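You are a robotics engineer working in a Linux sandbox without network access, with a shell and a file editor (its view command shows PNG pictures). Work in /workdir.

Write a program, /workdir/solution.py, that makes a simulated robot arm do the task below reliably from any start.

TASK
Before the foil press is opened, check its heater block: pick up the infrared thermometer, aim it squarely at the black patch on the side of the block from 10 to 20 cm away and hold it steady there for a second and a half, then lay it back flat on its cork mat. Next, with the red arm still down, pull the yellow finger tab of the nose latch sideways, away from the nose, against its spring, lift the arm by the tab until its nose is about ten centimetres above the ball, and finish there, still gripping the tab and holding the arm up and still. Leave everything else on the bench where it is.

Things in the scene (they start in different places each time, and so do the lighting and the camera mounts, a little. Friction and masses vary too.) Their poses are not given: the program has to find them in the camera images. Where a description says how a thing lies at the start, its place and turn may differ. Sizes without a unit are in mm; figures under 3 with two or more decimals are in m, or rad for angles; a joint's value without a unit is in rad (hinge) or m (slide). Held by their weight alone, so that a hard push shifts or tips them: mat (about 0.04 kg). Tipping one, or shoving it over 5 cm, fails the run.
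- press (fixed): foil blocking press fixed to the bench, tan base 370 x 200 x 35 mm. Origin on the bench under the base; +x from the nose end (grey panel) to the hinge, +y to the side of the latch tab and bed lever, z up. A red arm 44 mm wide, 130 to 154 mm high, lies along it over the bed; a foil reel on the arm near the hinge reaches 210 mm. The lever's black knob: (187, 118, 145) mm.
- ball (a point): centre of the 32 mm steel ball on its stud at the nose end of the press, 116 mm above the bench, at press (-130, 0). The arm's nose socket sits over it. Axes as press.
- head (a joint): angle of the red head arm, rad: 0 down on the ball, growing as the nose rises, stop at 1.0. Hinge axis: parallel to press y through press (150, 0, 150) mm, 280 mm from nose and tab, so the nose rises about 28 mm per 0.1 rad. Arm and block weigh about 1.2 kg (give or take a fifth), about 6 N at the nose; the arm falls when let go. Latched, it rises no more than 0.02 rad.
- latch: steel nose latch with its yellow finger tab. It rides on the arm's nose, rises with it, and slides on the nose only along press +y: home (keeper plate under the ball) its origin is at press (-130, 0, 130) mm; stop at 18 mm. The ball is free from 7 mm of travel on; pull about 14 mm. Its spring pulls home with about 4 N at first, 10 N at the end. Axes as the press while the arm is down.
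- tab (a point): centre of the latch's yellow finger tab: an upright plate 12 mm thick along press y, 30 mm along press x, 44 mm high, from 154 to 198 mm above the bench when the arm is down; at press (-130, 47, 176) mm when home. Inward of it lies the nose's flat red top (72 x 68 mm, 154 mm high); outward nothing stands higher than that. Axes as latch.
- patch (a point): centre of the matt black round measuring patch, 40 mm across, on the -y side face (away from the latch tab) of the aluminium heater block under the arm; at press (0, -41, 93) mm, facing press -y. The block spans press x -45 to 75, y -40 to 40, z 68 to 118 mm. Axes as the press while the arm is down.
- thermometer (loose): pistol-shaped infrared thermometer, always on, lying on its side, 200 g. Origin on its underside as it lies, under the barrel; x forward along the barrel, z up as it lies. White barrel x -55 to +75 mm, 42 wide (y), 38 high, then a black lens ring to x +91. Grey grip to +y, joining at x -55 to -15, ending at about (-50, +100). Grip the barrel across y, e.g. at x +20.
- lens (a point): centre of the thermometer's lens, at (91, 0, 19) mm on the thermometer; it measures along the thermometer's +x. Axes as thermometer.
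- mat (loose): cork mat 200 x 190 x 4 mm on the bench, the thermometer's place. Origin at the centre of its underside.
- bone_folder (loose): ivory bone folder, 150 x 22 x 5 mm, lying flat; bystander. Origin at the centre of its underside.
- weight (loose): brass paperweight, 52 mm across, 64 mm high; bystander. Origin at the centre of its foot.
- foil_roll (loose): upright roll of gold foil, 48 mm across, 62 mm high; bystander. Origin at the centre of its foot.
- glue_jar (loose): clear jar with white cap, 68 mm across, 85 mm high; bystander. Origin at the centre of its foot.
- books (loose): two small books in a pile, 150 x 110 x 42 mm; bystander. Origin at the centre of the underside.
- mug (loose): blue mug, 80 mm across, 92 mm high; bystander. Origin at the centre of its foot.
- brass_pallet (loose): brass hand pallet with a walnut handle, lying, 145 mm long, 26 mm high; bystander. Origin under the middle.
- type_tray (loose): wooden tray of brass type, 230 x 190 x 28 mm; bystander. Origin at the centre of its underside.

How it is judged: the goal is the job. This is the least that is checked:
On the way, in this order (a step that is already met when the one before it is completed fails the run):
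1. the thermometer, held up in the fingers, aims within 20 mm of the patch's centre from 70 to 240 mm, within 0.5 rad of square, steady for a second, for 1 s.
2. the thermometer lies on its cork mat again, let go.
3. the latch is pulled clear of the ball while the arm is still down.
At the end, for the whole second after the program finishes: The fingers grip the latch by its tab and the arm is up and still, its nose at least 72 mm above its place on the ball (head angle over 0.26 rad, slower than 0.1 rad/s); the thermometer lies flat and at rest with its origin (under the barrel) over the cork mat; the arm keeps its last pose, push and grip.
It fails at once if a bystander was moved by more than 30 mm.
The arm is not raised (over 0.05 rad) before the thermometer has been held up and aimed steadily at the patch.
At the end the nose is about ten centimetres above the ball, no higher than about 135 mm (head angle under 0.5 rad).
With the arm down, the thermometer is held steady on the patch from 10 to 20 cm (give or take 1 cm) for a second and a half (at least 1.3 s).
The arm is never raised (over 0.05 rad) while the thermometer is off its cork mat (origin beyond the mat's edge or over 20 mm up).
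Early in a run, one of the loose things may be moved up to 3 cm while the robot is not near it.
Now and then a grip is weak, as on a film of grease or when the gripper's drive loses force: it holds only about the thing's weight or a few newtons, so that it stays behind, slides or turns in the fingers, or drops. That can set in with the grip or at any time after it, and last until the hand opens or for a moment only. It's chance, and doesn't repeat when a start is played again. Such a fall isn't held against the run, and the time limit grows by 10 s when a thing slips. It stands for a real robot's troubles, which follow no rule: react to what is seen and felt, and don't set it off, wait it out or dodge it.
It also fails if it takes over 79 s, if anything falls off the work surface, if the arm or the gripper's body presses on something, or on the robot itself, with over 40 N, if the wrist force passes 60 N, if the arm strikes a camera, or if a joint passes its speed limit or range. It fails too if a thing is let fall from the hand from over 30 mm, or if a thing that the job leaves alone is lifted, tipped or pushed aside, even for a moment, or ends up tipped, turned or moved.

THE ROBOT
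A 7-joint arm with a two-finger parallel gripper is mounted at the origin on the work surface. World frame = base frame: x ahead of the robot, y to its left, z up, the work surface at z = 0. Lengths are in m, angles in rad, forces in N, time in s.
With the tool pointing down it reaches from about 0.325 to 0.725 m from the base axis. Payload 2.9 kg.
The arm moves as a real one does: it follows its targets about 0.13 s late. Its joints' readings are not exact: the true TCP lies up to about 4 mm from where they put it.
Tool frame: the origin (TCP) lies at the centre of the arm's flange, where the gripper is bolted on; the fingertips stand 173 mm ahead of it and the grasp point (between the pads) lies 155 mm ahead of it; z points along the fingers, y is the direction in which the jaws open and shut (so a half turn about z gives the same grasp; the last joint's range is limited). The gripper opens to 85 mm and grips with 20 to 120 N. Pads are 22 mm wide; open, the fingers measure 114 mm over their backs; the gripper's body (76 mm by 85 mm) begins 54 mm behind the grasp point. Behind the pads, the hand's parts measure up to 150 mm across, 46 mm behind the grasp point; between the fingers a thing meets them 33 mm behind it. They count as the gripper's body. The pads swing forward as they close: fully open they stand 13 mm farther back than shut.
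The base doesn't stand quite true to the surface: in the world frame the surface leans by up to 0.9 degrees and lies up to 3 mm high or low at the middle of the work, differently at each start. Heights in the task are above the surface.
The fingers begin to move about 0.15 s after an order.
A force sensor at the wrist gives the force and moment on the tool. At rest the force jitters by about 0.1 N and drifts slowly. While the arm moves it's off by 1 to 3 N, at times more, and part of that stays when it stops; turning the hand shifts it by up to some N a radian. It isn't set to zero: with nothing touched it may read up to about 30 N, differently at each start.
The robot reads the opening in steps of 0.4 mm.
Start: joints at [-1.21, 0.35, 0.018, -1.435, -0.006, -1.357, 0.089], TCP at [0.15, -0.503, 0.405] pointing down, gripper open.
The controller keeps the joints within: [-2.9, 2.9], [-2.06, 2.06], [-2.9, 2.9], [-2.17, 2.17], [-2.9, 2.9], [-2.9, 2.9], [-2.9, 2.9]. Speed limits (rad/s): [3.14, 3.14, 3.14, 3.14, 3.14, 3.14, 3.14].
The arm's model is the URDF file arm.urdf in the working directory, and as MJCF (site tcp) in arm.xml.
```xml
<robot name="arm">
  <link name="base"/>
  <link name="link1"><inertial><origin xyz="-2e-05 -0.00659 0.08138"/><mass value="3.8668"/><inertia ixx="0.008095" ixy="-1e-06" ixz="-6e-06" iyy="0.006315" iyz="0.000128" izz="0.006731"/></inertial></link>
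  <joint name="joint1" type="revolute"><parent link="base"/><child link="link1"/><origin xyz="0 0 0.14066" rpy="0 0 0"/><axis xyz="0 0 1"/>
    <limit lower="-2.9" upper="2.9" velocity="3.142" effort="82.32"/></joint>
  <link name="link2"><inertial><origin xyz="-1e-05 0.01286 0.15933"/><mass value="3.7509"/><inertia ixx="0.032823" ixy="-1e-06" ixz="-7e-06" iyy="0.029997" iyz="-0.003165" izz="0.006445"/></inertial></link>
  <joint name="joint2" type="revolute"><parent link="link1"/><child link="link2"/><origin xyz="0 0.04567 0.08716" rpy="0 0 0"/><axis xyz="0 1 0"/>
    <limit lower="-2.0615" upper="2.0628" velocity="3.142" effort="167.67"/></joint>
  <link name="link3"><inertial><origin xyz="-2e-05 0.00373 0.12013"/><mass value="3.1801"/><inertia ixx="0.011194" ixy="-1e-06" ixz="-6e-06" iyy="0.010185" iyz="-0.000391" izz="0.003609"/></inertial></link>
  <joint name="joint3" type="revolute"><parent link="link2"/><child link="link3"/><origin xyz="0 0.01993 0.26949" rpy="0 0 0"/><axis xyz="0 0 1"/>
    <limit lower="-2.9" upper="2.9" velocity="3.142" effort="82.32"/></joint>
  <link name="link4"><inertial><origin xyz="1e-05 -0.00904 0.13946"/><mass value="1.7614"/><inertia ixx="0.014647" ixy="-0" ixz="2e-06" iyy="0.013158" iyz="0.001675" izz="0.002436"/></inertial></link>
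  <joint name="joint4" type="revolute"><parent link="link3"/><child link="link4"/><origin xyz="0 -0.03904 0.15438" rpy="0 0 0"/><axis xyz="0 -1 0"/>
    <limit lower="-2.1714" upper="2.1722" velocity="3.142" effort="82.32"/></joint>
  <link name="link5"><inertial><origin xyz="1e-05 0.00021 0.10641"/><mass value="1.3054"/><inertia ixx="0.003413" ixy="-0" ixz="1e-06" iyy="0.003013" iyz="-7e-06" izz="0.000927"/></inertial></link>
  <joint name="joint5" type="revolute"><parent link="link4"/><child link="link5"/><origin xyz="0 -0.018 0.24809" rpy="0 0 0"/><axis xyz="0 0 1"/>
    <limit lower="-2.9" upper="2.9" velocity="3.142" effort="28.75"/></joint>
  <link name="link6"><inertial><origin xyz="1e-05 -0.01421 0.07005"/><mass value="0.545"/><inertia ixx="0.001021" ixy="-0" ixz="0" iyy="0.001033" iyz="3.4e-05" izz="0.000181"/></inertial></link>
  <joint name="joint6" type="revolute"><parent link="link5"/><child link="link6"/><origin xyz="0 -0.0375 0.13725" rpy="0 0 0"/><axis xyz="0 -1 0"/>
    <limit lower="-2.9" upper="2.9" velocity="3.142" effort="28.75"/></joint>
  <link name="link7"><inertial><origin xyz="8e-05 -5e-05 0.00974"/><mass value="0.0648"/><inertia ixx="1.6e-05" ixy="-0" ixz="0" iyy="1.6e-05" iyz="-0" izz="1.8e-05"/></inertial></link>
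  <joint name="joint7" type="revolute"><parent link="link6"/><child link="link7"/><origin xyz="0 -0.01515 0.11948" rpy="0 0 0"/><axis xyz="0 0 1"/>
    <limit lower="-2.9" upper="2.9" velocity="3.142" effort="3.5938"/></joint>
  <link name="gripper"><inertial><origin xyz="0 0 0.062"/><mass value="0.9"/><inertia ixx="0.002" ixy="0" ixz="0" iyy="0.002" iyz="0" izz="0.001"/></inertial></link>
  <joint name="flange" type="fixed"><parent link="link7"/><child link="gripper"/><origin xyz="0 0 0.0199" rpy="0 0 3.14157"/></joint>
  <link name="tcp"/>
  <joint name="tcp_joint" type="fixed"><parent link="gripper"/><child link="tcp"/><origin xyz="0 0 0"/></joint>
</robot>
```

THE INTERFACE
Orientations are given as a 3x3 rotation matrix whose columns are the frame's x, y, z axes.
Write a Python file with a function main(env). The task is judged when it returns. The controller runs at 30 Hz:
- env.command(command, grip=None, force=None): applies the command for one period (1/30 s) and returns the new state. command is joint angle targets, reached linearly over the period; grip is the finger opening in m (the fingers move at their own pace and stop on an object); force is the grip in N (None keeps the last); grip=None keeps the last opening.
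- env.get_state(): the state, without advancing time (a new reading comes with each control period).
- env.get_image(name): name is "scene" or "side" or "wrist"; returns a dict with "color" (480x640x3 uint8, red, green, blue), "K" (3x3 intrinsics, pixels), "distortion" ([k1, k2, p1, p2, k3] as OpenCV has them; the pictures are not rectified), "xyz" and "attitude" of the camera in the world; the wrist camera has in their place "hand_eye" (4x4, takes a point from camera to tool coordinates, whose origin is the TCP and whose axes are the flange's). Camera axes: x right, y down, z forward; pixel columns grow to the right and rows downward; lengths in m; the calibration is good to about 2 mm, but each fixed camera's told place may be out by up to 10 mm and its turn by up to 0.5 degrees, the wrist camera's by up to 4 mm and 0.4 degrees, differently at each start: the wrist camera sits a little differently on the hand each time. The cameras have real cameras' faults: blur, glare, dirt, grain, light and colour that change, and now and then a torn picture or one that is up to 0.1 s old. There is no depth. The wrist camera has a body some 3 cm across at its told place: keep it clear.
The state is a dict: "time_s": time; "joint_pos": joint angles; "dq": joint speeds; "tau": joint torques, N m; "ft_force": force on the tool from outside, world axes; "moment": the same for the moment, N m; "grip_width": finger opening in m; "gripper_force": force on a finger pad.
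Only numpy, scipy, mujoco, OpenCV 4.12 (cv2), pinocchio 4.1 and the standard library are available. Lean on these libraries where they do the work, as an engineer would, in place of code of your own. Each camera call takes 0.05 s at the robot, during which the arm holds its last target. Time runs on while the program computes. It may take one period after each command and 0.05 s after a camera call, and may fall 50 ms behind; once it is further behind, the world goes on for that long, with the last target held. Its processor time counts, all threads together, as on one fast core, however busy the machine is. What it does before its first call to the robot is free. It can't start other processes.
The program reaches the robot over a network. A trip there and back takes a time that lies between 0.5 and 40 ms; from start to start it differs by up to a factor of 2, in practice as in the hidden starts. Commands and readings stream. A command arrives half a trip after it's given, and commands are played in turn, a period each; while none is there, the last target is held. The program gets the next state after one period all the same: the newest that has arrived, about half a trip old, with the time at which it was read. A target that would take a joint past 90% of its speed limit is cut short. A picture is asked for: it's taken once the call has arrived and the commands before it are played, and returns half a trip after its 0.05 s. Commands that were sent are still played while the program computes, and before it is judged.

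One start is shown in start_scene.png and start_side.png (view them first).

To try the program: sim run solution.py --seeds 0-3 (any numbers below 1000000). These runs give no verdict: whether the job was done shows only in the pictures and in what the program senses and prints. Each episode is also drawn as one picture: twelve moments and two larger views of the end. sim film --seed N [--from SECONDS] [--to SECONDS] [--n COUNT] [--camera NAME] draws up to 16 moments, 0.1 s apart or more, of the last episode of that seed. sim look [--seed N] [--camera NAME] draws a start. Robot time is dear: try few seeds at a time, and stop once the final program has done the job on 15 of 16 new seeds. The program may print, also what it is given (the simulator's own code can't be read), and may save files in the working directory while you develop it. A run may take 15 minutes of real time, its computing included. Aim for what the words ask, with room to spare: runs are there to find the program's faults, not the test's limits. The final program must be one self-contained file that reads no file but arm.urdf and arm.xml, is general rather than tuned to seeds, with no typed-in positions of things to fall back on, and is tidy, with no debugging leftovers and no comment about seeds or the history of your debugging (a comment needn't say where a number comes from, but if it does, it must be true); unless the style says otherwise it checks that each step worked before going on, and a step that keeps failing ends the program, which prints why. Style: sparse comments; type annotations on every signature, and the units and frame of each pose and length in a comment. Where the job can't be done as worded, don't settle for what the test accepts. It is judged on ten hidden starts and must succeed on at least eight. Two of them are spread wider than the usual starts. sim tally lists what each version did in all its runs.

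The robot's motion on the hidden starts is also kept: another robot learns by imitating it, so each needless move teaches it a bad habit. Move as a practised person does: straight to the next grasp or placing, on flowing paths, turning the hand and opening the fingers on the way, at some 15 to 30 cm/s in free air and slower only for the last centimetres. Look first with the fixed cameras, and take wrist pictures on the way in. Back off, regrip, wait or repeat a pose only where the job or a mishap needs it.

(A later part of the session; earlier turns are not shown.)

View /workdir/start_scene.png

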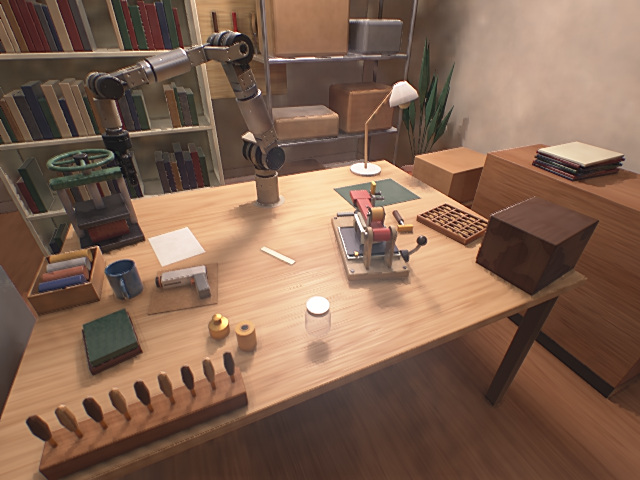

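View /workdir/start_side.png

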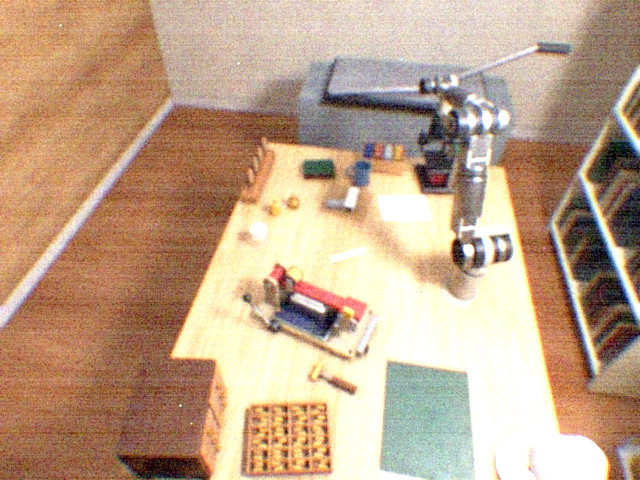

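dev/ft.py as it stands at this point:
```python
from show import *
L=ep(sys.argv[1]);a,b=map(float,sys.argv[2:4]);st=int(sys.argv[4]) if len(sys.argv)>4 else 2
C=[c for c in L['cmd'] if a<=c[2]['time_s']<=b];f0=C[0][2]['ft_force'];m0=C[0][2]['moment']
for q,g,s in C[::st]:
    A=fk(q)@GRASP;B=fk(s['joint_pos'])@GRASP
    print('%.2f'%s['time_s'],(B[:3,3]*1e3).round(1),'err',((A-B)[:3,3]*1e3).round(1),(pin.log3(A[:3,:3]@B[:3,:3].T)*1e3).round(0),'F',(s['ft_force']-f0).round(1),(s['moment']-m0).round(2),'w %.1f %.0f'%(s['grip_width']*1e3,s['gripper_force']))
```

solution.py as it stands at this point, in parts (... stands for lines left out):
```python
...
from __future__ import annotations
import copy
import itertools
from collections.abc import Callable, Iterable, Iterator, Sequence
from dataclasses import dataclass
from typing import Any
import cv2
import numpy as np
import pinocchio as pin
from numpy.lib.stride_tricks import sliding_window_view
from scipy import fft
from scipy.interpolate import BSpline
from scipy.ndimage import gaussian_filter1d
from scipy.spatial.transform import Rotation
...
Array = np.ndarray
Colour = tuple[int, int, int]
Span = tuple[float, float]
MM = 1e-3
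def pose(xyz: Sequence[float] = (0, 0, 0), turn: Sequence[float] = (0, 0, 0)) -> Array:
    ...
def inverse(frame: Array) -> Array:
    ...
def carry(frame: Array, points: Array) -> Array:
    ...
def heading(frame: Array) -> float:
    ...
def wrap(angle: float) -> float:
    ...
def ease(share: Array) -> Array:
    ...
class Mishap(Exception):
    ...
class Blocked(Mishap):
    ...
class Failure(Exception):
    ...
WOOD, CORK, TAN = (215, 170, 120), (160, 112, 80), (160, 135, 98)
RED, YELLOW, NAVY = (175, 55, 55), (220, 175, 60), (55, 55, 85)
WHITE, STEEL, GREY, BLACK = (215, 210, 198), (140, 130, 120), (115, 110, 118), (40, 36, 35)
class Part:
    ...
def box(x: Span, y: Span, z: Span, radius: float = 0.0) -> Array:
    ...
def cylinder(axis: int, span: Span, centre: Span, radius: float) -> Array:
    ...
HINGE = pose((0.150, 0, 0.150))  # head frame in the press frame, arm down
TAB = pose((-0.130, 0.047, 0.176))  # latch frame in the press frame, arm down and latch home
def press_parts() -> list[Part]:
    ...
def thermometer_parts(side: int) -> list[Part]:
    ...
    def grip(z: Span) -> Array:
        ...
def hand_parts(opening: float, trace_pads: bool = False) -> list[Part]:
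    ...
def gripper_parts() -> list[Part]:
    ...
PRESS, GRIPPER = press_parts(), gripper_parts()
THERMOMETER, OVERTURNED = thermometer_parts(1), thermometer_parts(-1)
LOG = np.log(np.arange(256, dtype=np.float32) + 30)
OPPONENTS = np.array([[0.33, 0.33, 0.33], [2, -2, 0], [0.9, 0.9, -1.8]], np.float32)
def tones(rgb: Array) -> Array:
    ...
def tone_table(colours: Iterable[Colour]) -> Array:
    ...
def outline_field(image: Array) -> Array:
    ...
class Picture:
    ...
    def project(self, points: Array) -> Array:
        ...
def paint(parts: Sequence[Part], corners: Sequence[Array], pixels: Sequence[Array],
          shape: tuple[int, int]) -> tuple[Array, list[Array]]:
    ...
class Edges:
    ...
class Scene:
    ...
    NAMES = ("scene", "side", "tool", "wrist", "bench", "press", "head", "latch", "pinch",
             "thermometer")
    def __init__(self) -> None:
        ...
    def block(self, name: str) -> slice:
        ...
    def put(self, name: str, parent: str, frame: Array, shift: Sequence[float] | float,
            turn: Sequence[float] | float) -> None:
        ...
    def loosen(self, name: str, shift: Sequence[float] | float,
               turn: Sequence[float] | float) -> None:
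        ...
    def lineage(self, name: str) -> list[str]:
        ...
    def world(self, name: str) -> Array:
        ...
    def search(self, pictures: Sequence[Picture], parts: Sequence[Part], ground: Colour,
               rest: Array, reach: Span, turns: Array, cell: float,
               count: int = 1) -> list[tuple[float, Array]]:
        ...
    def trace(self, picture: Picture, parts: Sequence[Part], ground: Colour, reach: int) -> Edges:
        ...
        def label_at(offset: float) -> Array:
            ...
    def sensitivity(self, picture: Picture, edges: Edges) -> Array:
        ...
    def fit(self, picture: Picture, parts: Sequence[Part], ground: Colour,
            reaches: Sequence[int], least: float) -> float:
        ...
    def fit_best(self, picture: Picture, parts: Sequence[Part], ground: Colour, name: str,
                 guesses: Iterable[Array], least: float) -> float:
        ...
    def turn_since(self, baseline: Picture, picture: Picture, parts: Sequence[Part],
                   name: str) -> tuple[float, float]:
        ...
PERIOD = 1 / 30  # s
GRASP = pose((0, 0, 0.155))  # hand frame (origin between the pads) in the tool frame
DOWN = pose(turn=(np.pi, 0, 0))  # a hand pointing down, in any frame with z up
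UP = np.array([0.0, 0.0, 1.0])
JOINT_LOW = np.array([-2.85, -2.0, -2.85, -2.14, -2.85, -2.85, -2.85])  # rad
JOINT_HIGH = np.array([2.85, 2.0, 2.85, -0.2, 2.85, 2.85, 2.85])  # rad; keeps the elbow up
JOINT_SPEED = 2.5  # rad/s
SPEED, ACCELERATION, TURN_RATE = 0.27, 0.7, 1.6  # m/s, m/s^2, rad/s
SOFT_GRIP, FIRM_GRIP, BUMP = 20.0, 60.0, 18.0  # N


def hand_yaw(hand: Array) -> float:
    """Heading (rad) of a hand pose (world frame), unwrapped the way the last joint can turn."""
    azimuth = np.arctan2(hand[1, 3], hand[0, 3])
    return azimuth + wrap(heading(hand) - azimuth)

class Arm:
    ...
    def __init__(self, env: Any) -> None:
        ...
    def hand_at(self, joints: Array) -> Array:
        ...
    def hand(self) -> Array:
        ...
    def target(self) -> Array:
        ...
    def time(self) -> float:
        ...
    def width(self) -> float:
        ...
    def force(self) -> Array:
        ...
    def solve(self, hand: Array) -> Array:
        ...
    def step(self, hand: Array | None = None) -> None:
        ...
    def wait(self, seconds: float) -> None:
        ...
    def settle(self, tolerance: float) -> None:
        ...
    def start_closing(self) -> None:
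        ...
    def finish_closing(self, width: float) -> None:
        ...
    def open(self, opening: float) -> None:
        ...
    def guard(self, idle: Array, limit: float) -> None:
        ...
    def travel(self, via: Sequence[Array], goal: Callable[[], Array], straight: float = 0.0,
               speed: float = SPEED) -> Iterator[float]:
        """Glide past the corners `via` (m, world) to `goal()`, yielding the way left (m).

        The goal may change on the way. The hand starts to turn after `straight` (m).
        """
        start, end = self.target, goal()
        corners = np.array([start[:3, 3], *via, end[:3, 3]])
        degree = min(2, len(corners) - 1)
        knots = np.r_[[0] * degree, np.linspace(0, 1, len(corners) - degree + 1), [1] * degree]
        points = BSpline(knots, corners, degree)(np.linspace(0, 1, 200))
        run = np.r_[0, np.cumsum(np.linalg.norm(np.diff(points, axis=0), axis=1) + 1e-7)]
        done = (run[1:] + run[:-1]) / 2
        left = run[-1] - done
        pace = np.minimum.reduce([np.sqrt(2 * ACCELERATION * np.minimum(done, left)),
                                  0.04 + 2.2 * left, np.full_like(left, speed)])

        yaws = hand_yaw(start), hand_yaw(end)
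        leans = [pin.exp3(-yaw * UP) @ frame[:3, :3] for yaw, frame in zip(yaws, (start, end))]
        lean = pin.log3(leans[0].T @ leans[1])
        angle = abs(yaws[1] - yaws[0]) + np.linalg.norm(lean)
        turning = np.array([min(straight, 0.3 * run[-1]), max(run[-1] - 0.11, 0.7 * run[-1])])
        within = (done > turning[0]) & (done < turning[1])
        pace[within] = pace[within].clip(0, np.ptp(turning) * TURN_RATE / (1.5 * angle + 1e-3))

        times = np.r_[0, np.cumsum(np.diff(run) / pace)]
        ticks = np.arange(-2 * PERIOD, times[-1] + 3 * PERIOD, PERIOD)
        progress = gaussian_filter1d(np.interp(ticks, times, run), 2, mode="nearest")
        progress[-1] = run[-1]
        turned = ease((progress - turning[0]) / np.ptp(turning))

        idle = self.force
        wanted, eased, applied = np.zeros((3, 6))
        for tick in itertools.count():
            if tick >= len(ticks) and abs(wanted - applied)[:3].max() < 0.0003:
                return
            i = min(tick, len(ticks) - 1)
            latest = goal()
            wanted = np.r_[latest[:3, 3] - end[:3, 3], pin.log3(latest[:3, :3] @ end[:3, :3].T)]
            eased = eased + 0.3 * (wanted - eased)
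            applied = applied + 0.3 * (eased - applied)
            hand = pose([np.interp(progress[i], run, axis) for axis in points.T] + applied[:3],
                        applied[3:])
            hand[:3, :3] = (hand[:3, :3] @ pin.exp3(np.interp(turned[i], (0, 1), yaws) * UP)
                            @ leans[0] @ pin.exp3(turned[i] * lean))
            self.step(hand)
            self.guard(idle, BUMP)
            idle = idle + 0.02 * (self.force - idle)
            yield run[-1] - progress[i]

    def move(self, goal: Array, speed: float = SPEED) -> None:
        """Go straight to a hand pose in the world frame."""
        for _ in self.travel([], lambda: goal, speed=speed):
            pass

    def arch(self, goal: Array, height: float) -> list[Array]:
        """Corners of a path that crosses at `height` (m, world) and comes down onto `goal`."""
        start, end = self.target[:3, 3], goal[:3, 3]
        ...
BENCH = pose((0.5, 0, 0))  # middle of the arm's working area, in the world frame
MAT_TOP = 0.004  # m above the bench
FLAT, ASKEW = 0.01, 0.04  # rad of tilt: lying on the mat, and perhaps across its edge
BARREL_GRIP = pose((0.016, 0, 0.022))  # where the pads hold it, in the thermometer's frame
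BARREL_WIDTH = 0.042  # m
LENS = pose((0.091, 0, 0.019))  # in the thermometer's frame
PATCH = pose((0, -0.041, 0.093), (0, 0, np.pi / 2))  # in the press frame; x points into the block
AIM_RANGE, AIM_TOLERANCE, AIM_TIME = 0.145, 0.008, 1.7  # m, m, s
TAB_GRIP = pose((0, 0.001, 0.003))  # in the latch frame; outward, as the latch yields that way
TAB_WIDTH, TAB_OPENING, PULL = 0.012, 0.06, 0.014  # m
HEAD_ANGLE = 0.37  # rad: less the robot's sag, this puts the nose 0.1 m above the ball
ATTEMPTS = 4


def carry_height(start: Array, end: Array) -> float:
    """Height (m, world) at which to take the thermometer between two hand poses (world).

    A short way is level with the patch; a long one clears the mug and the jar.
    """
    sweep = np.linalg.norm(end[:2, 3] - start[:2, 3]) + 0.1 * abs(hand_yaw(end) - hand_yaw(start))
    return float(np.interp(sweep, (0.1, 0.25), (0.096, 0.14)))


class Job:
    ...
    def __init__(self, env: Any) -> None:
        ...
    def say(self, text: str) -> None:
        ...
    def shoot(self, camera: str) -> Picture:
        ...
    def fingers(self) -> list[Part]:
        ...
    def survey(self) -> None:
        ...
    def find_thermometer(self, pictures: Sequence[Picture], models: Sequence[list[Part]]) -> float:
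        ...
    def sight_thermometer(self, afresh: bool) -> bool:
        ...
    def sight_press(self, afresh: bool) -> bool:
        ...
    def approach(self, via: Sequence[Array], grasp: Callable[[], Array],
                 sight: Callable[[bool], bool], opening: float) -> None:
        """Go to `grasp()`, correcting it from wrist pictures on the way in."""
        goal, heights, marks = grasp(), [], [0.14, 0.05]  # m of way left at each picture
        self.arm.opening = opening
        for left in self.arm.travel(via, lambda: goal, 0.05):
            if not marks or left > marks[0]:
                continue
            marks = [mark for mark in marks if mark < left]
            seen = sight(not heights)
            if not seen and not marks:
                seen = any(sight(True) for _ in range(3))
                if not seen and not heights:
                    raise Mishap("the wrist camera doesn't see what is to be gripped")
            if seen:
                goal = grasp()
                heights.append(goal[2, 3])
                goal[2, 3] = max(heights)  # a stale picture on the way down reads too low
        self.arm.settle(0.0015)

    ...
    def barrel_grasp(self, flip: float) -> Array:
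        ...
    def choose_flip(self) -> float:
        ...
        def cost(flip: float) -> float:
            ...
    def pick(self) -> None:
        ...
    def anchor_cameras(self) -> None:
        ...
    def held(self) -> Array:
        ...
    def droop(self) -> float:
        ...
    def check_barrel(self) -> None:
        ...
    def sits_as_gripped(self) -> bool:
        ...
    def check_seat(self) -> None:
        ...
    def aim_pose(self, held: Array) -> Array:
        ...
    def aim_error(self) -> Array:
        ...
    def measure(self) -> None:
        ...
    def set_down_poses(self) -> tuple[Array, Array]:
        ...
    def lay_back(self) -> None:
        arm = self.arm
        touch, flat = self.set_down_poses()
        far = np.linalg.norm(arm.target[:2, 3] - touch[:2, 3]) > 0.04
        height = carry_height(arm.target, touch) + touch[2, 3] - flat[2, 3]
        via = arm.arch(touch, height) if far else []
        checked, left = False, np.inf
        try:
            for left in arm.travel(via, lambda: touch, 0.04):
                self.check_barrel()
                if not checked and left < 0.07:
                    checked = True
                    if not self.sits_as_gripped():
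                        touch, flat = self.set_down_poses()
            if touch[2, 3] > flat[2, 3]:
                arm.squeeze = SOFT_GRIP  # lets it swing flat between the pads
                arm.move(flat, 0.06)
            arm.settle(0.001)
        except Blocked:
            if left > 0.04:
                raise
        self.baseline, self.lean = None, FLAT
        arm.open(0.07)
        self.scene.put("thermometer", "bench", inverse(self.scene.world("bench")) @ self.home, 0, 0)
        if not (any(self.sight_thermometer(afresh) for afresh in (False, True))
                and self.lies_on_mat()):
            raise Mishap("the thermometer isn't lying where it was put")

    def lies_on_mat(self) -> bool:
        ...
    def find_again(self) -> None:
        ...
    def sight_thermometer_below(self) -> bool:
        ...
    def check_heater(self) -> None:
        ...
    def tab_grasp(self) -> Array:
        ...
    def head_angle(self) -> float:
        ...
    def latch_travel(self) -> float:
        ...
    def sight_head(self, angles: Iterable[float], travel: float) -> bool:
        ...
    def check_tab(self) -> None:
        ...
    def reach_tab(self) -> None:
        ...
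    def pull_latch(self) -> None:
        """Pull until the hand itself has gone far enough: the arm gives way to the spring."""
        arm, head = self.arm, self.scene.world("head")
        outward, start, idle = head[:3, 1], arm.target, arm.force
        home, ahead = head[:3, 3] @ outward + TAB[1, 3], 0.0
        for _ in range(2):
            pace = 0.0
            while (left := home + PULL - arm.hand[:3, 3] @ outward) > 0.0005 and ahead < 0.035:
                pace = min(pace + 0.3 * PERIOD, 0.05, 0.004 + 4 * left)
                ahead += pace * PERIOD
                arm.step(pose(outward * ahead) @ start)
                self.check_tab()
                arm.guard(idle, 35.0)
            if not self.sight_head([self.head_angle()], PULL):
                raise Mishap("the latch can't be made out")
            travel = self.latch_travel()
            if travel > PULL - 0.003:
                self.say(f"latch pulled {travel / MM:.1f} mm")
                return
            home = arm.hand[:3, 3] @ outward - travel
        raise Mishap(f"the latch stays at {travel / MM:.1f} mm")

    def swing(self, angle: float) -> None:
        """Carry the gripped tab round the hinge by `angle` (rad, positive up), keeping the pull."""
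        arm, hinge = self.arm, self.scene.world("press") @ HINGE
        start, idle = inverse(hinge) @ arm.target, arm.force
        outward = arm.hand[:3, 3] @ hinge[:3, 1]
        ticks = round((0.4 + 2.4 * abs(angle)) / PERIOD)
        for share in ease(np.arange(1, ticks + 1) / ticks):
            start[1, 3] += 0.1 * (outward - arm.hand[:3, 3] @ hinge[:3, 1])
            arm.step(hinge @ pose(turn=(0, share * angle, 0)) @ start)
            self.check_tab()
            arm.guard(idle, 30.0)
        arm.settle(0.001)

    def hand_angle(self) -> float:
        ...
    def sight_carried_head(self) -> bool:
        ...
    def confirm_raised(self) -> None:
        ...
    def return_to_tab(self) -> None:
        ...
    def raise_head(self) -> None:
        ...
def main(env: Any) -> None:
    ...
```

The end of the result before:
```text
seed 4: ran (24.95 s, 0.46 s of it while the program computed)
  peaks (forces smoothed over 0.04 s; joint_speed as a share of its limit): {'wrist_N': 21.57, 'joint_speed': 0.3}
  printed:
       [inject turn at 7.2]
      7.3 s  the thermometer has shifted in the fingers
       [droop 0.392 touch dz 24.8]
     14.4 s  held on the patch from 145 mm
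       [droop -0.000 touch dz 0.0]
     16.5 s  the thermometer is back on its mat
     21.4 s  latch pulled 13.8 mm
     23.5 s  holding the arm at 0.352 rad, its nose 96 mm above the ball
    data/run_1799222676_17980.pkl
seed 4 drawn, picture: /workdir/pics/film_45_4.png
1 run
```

```bash
cd /workdir/dev && export OMP_NUM_THREADS=1 OPENBLAS_NUM_THREADS=1; python show.py 4 | cut -c1-200; python summ.py 4; python ft.py 4 7 10.5 3; cd ..; sim film --seed 4 --from 6.5 --to 11 --n 12 --camera side
```

```text
 0.05 survey             wrist 1.00 T [500.   0.   0.] [0. 0. 0.] P [500.   0.   0.] [0. 0. 0.] tab [370.  47. 176.]
 0.11 survey             side  0.66 T [500.  -0.  -1.] [-0.004  0.     0.   ] P [596.  127.1  -1.3] [-0.     0.004 -0.265] tab [483.5 206.5 175.1]
 0.16 survey             scene 0.83 T [500.   -0.   -0.1] [-0.005  0.002  0.   ] P [591.6 131.4  -0.4] [ 0.001  0.005 -0.262] tab [479.2 210.1 176.4]
 2.38 sight_thermometer  wrist 0.68 T [ 559.6 -240.6    5.9] [-0.007  0.01   1.385] P [591.2 131.2  -0.5] [-0.002  0.007 -0.262] tab [479.  210.4 176.2]
 2.83 sight_thermometer  wrist 0.84 T [ 557.8 -242.     6.5] [0.001 0.001 1.381] P [591.9 131.1  -0.1] [ 0.     0.004 -0.262] tab [479.3 210.1 176.5]
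 3.75 anchor_cameras     wrist 0.72 T [ 558.1 -242.     5.6] [ 0.001 -0.003  1.377] P [593.3 130.4   1.3] [-0.    -0.    -0.263] tab [480.  209.6 177.3]
 3.81 anchor_cameras     scene 0.48 T [ 558.1 -242.1    5.6] [-0.001 -0.004  1.377] P [601.6 134.1   0.5] [-0.002 -0.001 -0.263] tab [488.1 213.6 176.3]
 3.86 anchor_cameras     side  0.38 T [ 558.1 -242.1    5.5] [-0.001 -0.004  1.377] P [598.4 134.    0.3] [-0.002 -0.001 -0.262] tab [484.8 213.4 176.1]
 7.27 seat -0.020        wrist 0.28 T [16.  0. 23.] [ 0.002 -0.    -3.142] P [598.4 134.    0.3] [-0.002 -0.001 -0.262] tab [484.8 213.4 176.1]
 7.32 seat -0.025        wrist 0.28 T [16. -0. 23.] [ 0.002 -0.    -3.142] P [598.4 134.    0.3] [-0.002 -0.001 -0.262] tab [484.8 213.4 176.1]
 7.32 sits_as_gripped*   wrist 0.81 T [ 6.2 -0.1 31.8] [-0.382  0.004 -3.141] P [598.4 134.    0.2] [-0.002 -0.001 -0.262] tab [484.8 213.4 176. ]
 7.54 seat 0.005         wrist 0.51 T [ 6.2 -0.1 31.8] [-0.382  0.004 -3.141] P [598.4 134.    0.2] [-0.002 -0.001 -0.262] tab [484.8 213.4 176. ]
 9.59 sight_thermometer  wrist 0.75 T [ 561.1 -246.8    6.7] [-0.001 -0.003  1.371] P [598.3 134.    0.3] [-0.002 -0.001 -0.262] tab [484.9 213.4 176. ]
 9.68 sight_thermometer  wrist 0.74 T [ 561.1 -246.8    6.6] [-0.001 -0.002  1.371] P [598.3 134.    0.3] [-0.002 -0.    -0.262] tab [484.9 213.5 176.1]
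11.62 seat 0.000         wrist 0.92 T [16.  0. 22.] [ 0.    -0.    -3.142] P [598.3 134.    0.3] [-0.002 -0.    -0.262] tab [484.9 213.5 176.1]
13.13 seat -0.015        wrist 0.77 T [16. -0. 22.] [ 0.    -0.    -3.142] P [598.3 134.    0.3] [-0.002 -0.    -0.262] tab [484.9 213.5 176.1]
13.59 seat -0.015        wrist 0.77 T [16.  0. 22.] [ 0.    -0.    -3.142] P [598.3 134.    0.3] [-0.002 -0.    -0.262] tab [484.9 213.5 176.1]
14.04 seat -0.015        wrist 0.77 T [16.  0. 22.] [ 0.    -0.    -3.142] P [598.3 134.    0.3] [-0.002 -0.    -0.262] tab [484.9 213.5 176.1]
14.43 seat -0.015        wrist 0.77 T [16.  0. 22.] [ 0.    -0.    -3.142] P [598.3 134.    0.3] [-0.002 -0.    -0.262] tab [484.9 213.5 176.1]
15.18 seat 0.000         wrist 0.90 T [16. -0. 22.] [ 0.    -0.    -3.142] P [598.3 134.    0.3] [-0.002 -0.    -0.262] tab [484.9 213.5 176.1]
16.50 sight_thermometer  wrist 0.70 T [ 559.  -240.8    5.9] [ 0.002 -0.009  1.38 ] P [598.4 134.1   0.4] [-0.002 -0.001 -0.262] tab [484.9 213.4 176.1]
18.79 sight_press        wrist 0.61 T [ 559.  -240.8    5.9] [ 0.002 -0.009  1.379] P [594.8 136.1  -2.4] [-0.002 -0.001 -0.237] tab [479.4 212.7 173.3]
19.24 sight_press        wrist 0.52 T [ 559.  -240.9    5.9] [ 0.    -0.009  1.38 ] P [593.4 130.  -10. ] [-0.008 -0.001 -0.258] tab [479.8 210.1 165.4]
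20.07 sight_press        wrist 0.67 T [ 559.  -240.9    5.9] [-0.   -0.01  1.38] P [594.  131.6  -0.8] [-0.012  0.001 -0.252] tab [480.2 211.6 174.5]
21.45 sight_head*        wrist 0.56 T [ 559.  -240.9    5.9] [-0.    -0.009  1.38 ] P [593.9 131.6  -0.9] [-0.012  0.002 -0.252] tab [483.7 224.9 173.5]
23.27 sight_head*        wrist 0.56 T [ 559.  -240.9    5.9] [ 0.    -0.009  1.379] P [593.9 131.7  -0.8] [-0.011  0.003 -0.253] tab [510.5 222.3 269.7]
23.54 sight_head*        wrist 0.58 T [ 558.9 -240.9    5.9] [ 0.    -0.009  1.379] P [593.9 131.7  -0.7] [-0.01   0.004 -0.253] tab [510.6 222.1 269.7]
== 4 survey 1.00 0.66 0.83 | therm 0.68 0.84 0.75 0.74 0.70 | anchor 0.72 0.48 0.38 | press 0.61 0.52 0.67 | head 0.56 0.56 0.58
   seat -0.020/0.28 -0.025/0.28 0.005/0.51 0.000/0.92 -0.015/0.77 -0.015/0.77 -0.015/0.77 -0.015/0.77 0.000/0.90
   aim range 143 spot [-3.3  0.7] angle 0.014 still 2.08s | barrel [15.4  0.3 23. ] | tab [-0.  -0.6  2.4] yaw -0.007 | end latch 17.0 vmax 0.27
7.01 [ 553.7 -232.8   51.8] err [ 7.1  6.5 15.2] [ 79. -32.  -2.] F [0. 0. 0.] [0. 0. 0.] w 41.2 61
7.11 [ 551.8 -234.4   56.8] err [ 9.   8.1 13.9] [ 56. -30.   2.] F [-1.7 -0.2 -2. ] [ 0.05 -0.   -0.01] w 41.2 61
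7.21 [ 552.2 -234.    60.8] err [ 8.6  7.7 10.9] [ 24. -23.   3.] F [-1.2 -1.1 -1.5] [-0.07 -0.03  0.02] w 41.2 61
7.61 [ 559.5 -227.5   70.1] err [1.2 0.6 1. ] [-0. -3.  0.] F [-1.4 -0.3 -1.5] [-0.06  0.    0.03] w 41.2 61
7.71 [ 560.5 -226.5   70.6] err [-0.2 -3.  -2. ] [-2. -1. -2.] F [-1.  -0.1 -1.6] [-0.03 -0.    0.03] w 41.2 61
7.81 [ 560.8 -226.7   71.4] err [-1.3 -6.9 -6.8] [-3. -2. -8.] F [-1.1 -0.2 -1.9] [-0.03  0.02  0.03] w 41.2 61
7.91 [ 561.9 -228.5   69.7] err [-3.1 -8.7 -8.7] [ -1.   2. -11.] F [-1.1  0.3 -1.5] [-0.04 -0.    0.04] w 41.2 61
8.01 [ 562.1 -231.3   65.5] err [-3.8 -8.2 -6.6] [  0.   4. -10.] F [-0.9  0.5 -1.6] [-0.01 -0.03  0.03] w 41.2 61
8.11 [ 560.4 -236.1   62.1] err [-2.2 -3.9 -3.8] [1. 3. 5.] F [0.3 0.2 3.3] [-0.13  0.18  0.02] w 41.2 61
8.21 [ 559.2 -237.8   61.1] err [-0.9 -1.8 -3.5] [1. 0. 6.] F [0.4 1.4 8.3] [-0.11  0.72 -0.1 ] w 41.2 62
8.31 [ 559.3 -238.3   60.9] err [-0.7  0.6 -6.1] [1. 2. 9.] F [ 1.   3.8 13. ] [ 0.27  0.96 -0.3 ] w 41.2 63
8.41 [ 559.7 -238.1   59.6] err [-0.4  3.2 -9.6] [2. 2. 9.] F [-1.2  3.6 16.6] [-0.09  1.76 -0.28] w 41.2 64
8.51 [ 560.7 -238.3   57.4] err [ -0.7   6.6 -12.4] [8. 1. 8.] F [-3.6  4.  18.4] [ 0.03  2.28 -0.47] w 41.2 66
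8.61 [ 562.  -237.3   53. ] err [ -1.4   8.6 -12.9] [12.  3.  5.] F [-2.   1.7 14.7] [-0.43  1.67 -0.15] w 41.2 67
8.71 [ 562.9 -235.    48. ] err [ -1.8   8.8 -11.9] [13.  4.  3.] F [-1.   0.5 13.7] [-0.82  1.51 -0.01] w 41.2 68
8.81 [ 563.3 -232.5   43.5] err [-1.9  7.7 -9.6] [13.  4.  3.] F [-1.8 -0.7 13.2] [-0.74  1.34 -0.01] w 41.2 67
8.91 [ 563.5 -231.1   40.8] err [-2.1  6.5 -7.3] [13.  4.  4.] F [-1.5  0.3 11.1] [-0.82  1.26 -0.01] w 41.2 65
9.01 [ 563.6 -230.7   40. ] err [-2.2  6.2 -6.5] [13.  4.  4.] F [-2.  -0.3 12.7] [-0.88  1.4  -0.04] w 41.2 65
9.11 [ 563.6 -230.7   39.9] err [-2.2  6.2 -6.5] [14.  4.  4.] F [-2.   0.1 13. ] [-0.84  1.44 -0.05] w 41.2 66
9.21 [ 563.7 -230.7   39.9] err [-2.2  6.2 -6.5] [14.  4.  4.] F [-2.1  0.2 13.2] [-0.83  1.45 -0.05] w 41.2 66
9.31 [ 563.7 -230.7   40. ] err [-2.2  6.2 -6.5] [14.  4.  4.] F [-2.2  0.1 13.1] [-0.83  1.45 -0.06] w 41.2 66
9.41 [ 564.7 -228.3   38. ] err [-3.2  3.7 -4.5] [ 4. 10. 10.] F [-0.   2.2 -0.4] [ 0.08 -0.03  0.03] w 47.1 0
9.51 [ 562.3 -228.5   36.2] err [-0.9  4.  -2.7] [ 3.  4. 11.] F [-1.2 -1.3  0.5] [-0.12  0.03  0.03] w 61.8 0
9.71 [ 559.9 -229.6   34.4] err [ 1.7  4.8 -1.1] [ 1. -0. 11.] F [-1.4 -1.2  0.5] [-0.12  0.05  0.04] w 70.1 0
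9.81 [ 560.5 -227.4   33.7] err [ 1.7  1.1 -1.6] [ 1. -0.  6.] F [-0.8 -0.6  0.3] [-0.07  0.02  0.03] w 78.0 0
9.91 [ 560.6 -225.6   31.4] err [ 2.8 -3.5 -1.4] [-1. -2. -4.] F [-1.5 -0.4  0.7] [-0.06  0.02  0.03] w 85.1 0
10.01 [ 561.7 -225.1   28.4] err [ 2.5 -5.7  0.4] [-2. -4. -5.] F [-1.3 -0.4  0.2] [-0.06  0.02  0.03] w 85.1 0
10.11 [ 563.9 -226.3   27.8] err [ 0.4 -4.7  0.8] [-2. -2. -6.] F [-1.3 -0.3 -0.1] [-0.07  0.01  0.04] w 85.1 0
10.21 [ 564.7 -227.8   27.8] err [-0.4 -3.3  0.8] [-2. -1. -4.] F [-0.9  0.1  0.3] [-0.06  0.02  0.03] w 85.1 0
10.31 [ 564.7 -229.5   28.1] err [-0.4 -1.6  0.5] [-1.  0. -2.] F [-1.2 -0.4  0.2] [-0.07  0.03  0.03] w 85.1 0
10.41 [ 564.3 -231.1   28.4] err [-0.   0.   0.2] [-0.  1.  0.] F [-1.6 -0.2 -0.1] [-0.07  0.03  0.04] w 85.1 0
picture: /workdir/pics/part_2_4.png
```

View /workdir/pics/part_2_4.png

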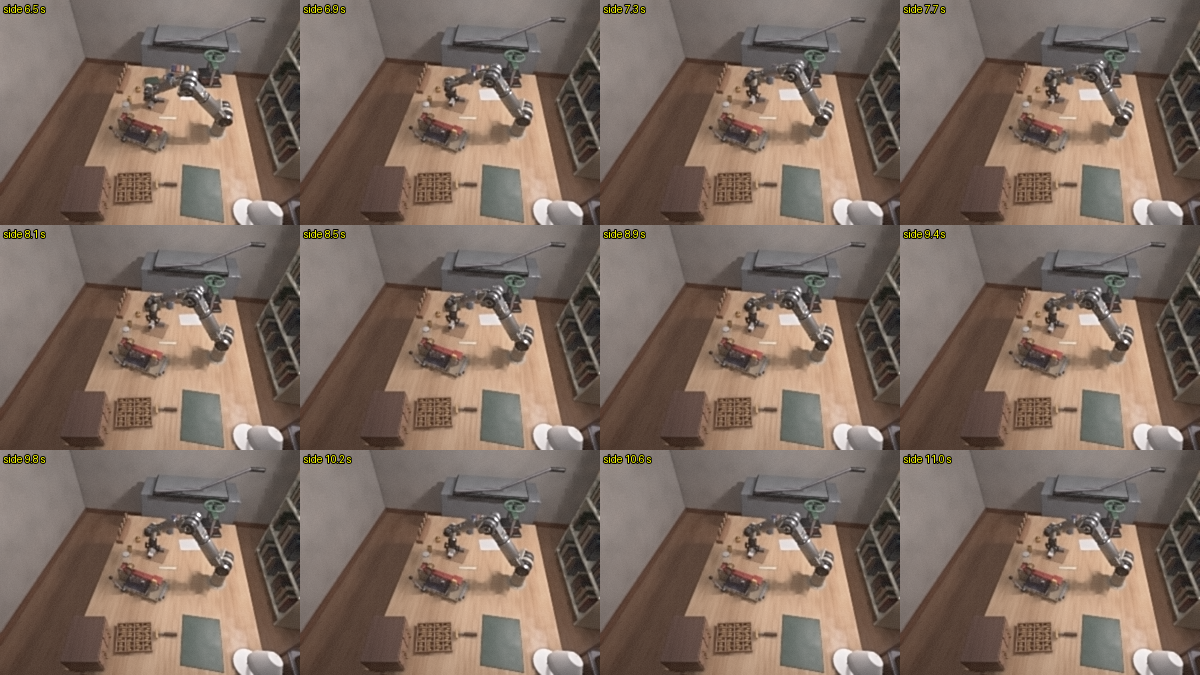

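```bash
cd /workdir/dev && python - <<'P'
b=open('p2_task.py').read()
def r(x,y):
    global b
    assert b.count(x)==1,x
    b=b.replace(x,y)
r('''                arm.squeeze = SOFT_GRIP  # lets it swing flat between the pads
                arm.move(flat, 0.06)
''','''                arm.move(flat, 0.06, PUSH)  # the mat turns it flat between the pads
''')
r("SOFT_GRIP, FIRM_GRIP, BUMP = 20.0, 60.0, 18.0  # N\n","SOFT_GRIP, FIRM_GRIP = 20.0, 60.0  # N\nBUMP, PUSH = 18.0, 32.0  # N at the wrist that stop a free move, and one meant to push\n")
r('''               speed: float = SPEED) -> Iterator[float]:''','''               speed: float = SPEED, limit: float = BUMP) -> Iterator[float]:''')
r("            self.guard(idle, BUMP)\n","            self.guard(idle, limit)\n")
r('''    def move(self, goal: Array, speed: float = SPEED) -> None:
        """Go straight to a hand pose in the world frame."""
        for _ in self.travel([], lambda: goal, speed=speed):''','''    def move(self, goal: Array, speed: float = SPEED, limit: float = BUMP) -> None:
        """Go straight to a hand pose in the world frame."""
        for _ in self.travel([], lambda: goal, speed=speed, limit=limit):''')
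r("arm.guard(idle, 35.0)","arm.guard(idle, PUSH)")
r("arm.guard(idle, 30.0)","arm.guard(idle, PUSH)")
r('''        """Go to `grasp()`, correcting it from wrist pictures on the way in."""''','''        """Go past `via` (m, world) to `grasp()`, correcting it from wrist pictures on the way."""''')
r('''def carry_height''','''def carry_height''')
open('p2_task.py','w').write(b)
P
cd ..; cat dev/p1_vision.py dev/p2_task.py > solution.py; python - <<'P'
import ast,re
s=open('/workdir/solution.py').read();t=ast.parse(s)
for n in ast.walk(t):
    if isinstance(n,ast.FunctionDef):
        if n.returns is None or any(a.annotation is None and a.arg!='self' for a in n.args.args):print('unannotated',n.name)
        if len(re.findall(r'\b'+n.name+r'\b',s))<2:print('unused',n.name)
    if isinstance(n,(ast.Import,ast.ImportFrom)):
        for a in n.names:
            x=a.asname or a.name
            if len(re.findall(r'\b'+x+r'\b',s))<2:print('unused import',x)
for x in set(re.findall(r'\b[A-Z][A-Z_]{2,}\b',s)):
    if len(re.findall(r'\b'+x+r'\b',s))<2:print('once',x)
for i,l in enumerate(s.splitlines(),1):
    if len(l)>100:print(i,len(l),l)
print(i)
P
```

```text
unused import annotations
unused main
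once WARP_INVERSE_MAP
once LUT
once LOCAL_WORLD_ALIGNED
once INTER_AREA
362 101             at = np.interp(np.arange(spacing / 2, min(run[-1], 4000), spacing), run, range(len(run)))
408 101         gradient = np.c_[flat, -np.sum(flat * local[:, :2], axis=1) / local[:, 2]] @ camera[:3, :3].T
444 101                 change = np.linalg.solve(information, weighted @ edges.offsets[pick] - prior @ total)
802 101             _, place = scene.search([picture], PRESS, WOOD, old, (0.03, 0.03), np.zeros(1), 0.004)[0]
836 101         """The grasp that needs least turning of the hand and stays within the last joint's range."""
1059 101             scene.put("latch", "head", inverse(HINGE) @ TAB @ pose((0, travel, 0)), (0, 0.004, 0), 0)
1182
```

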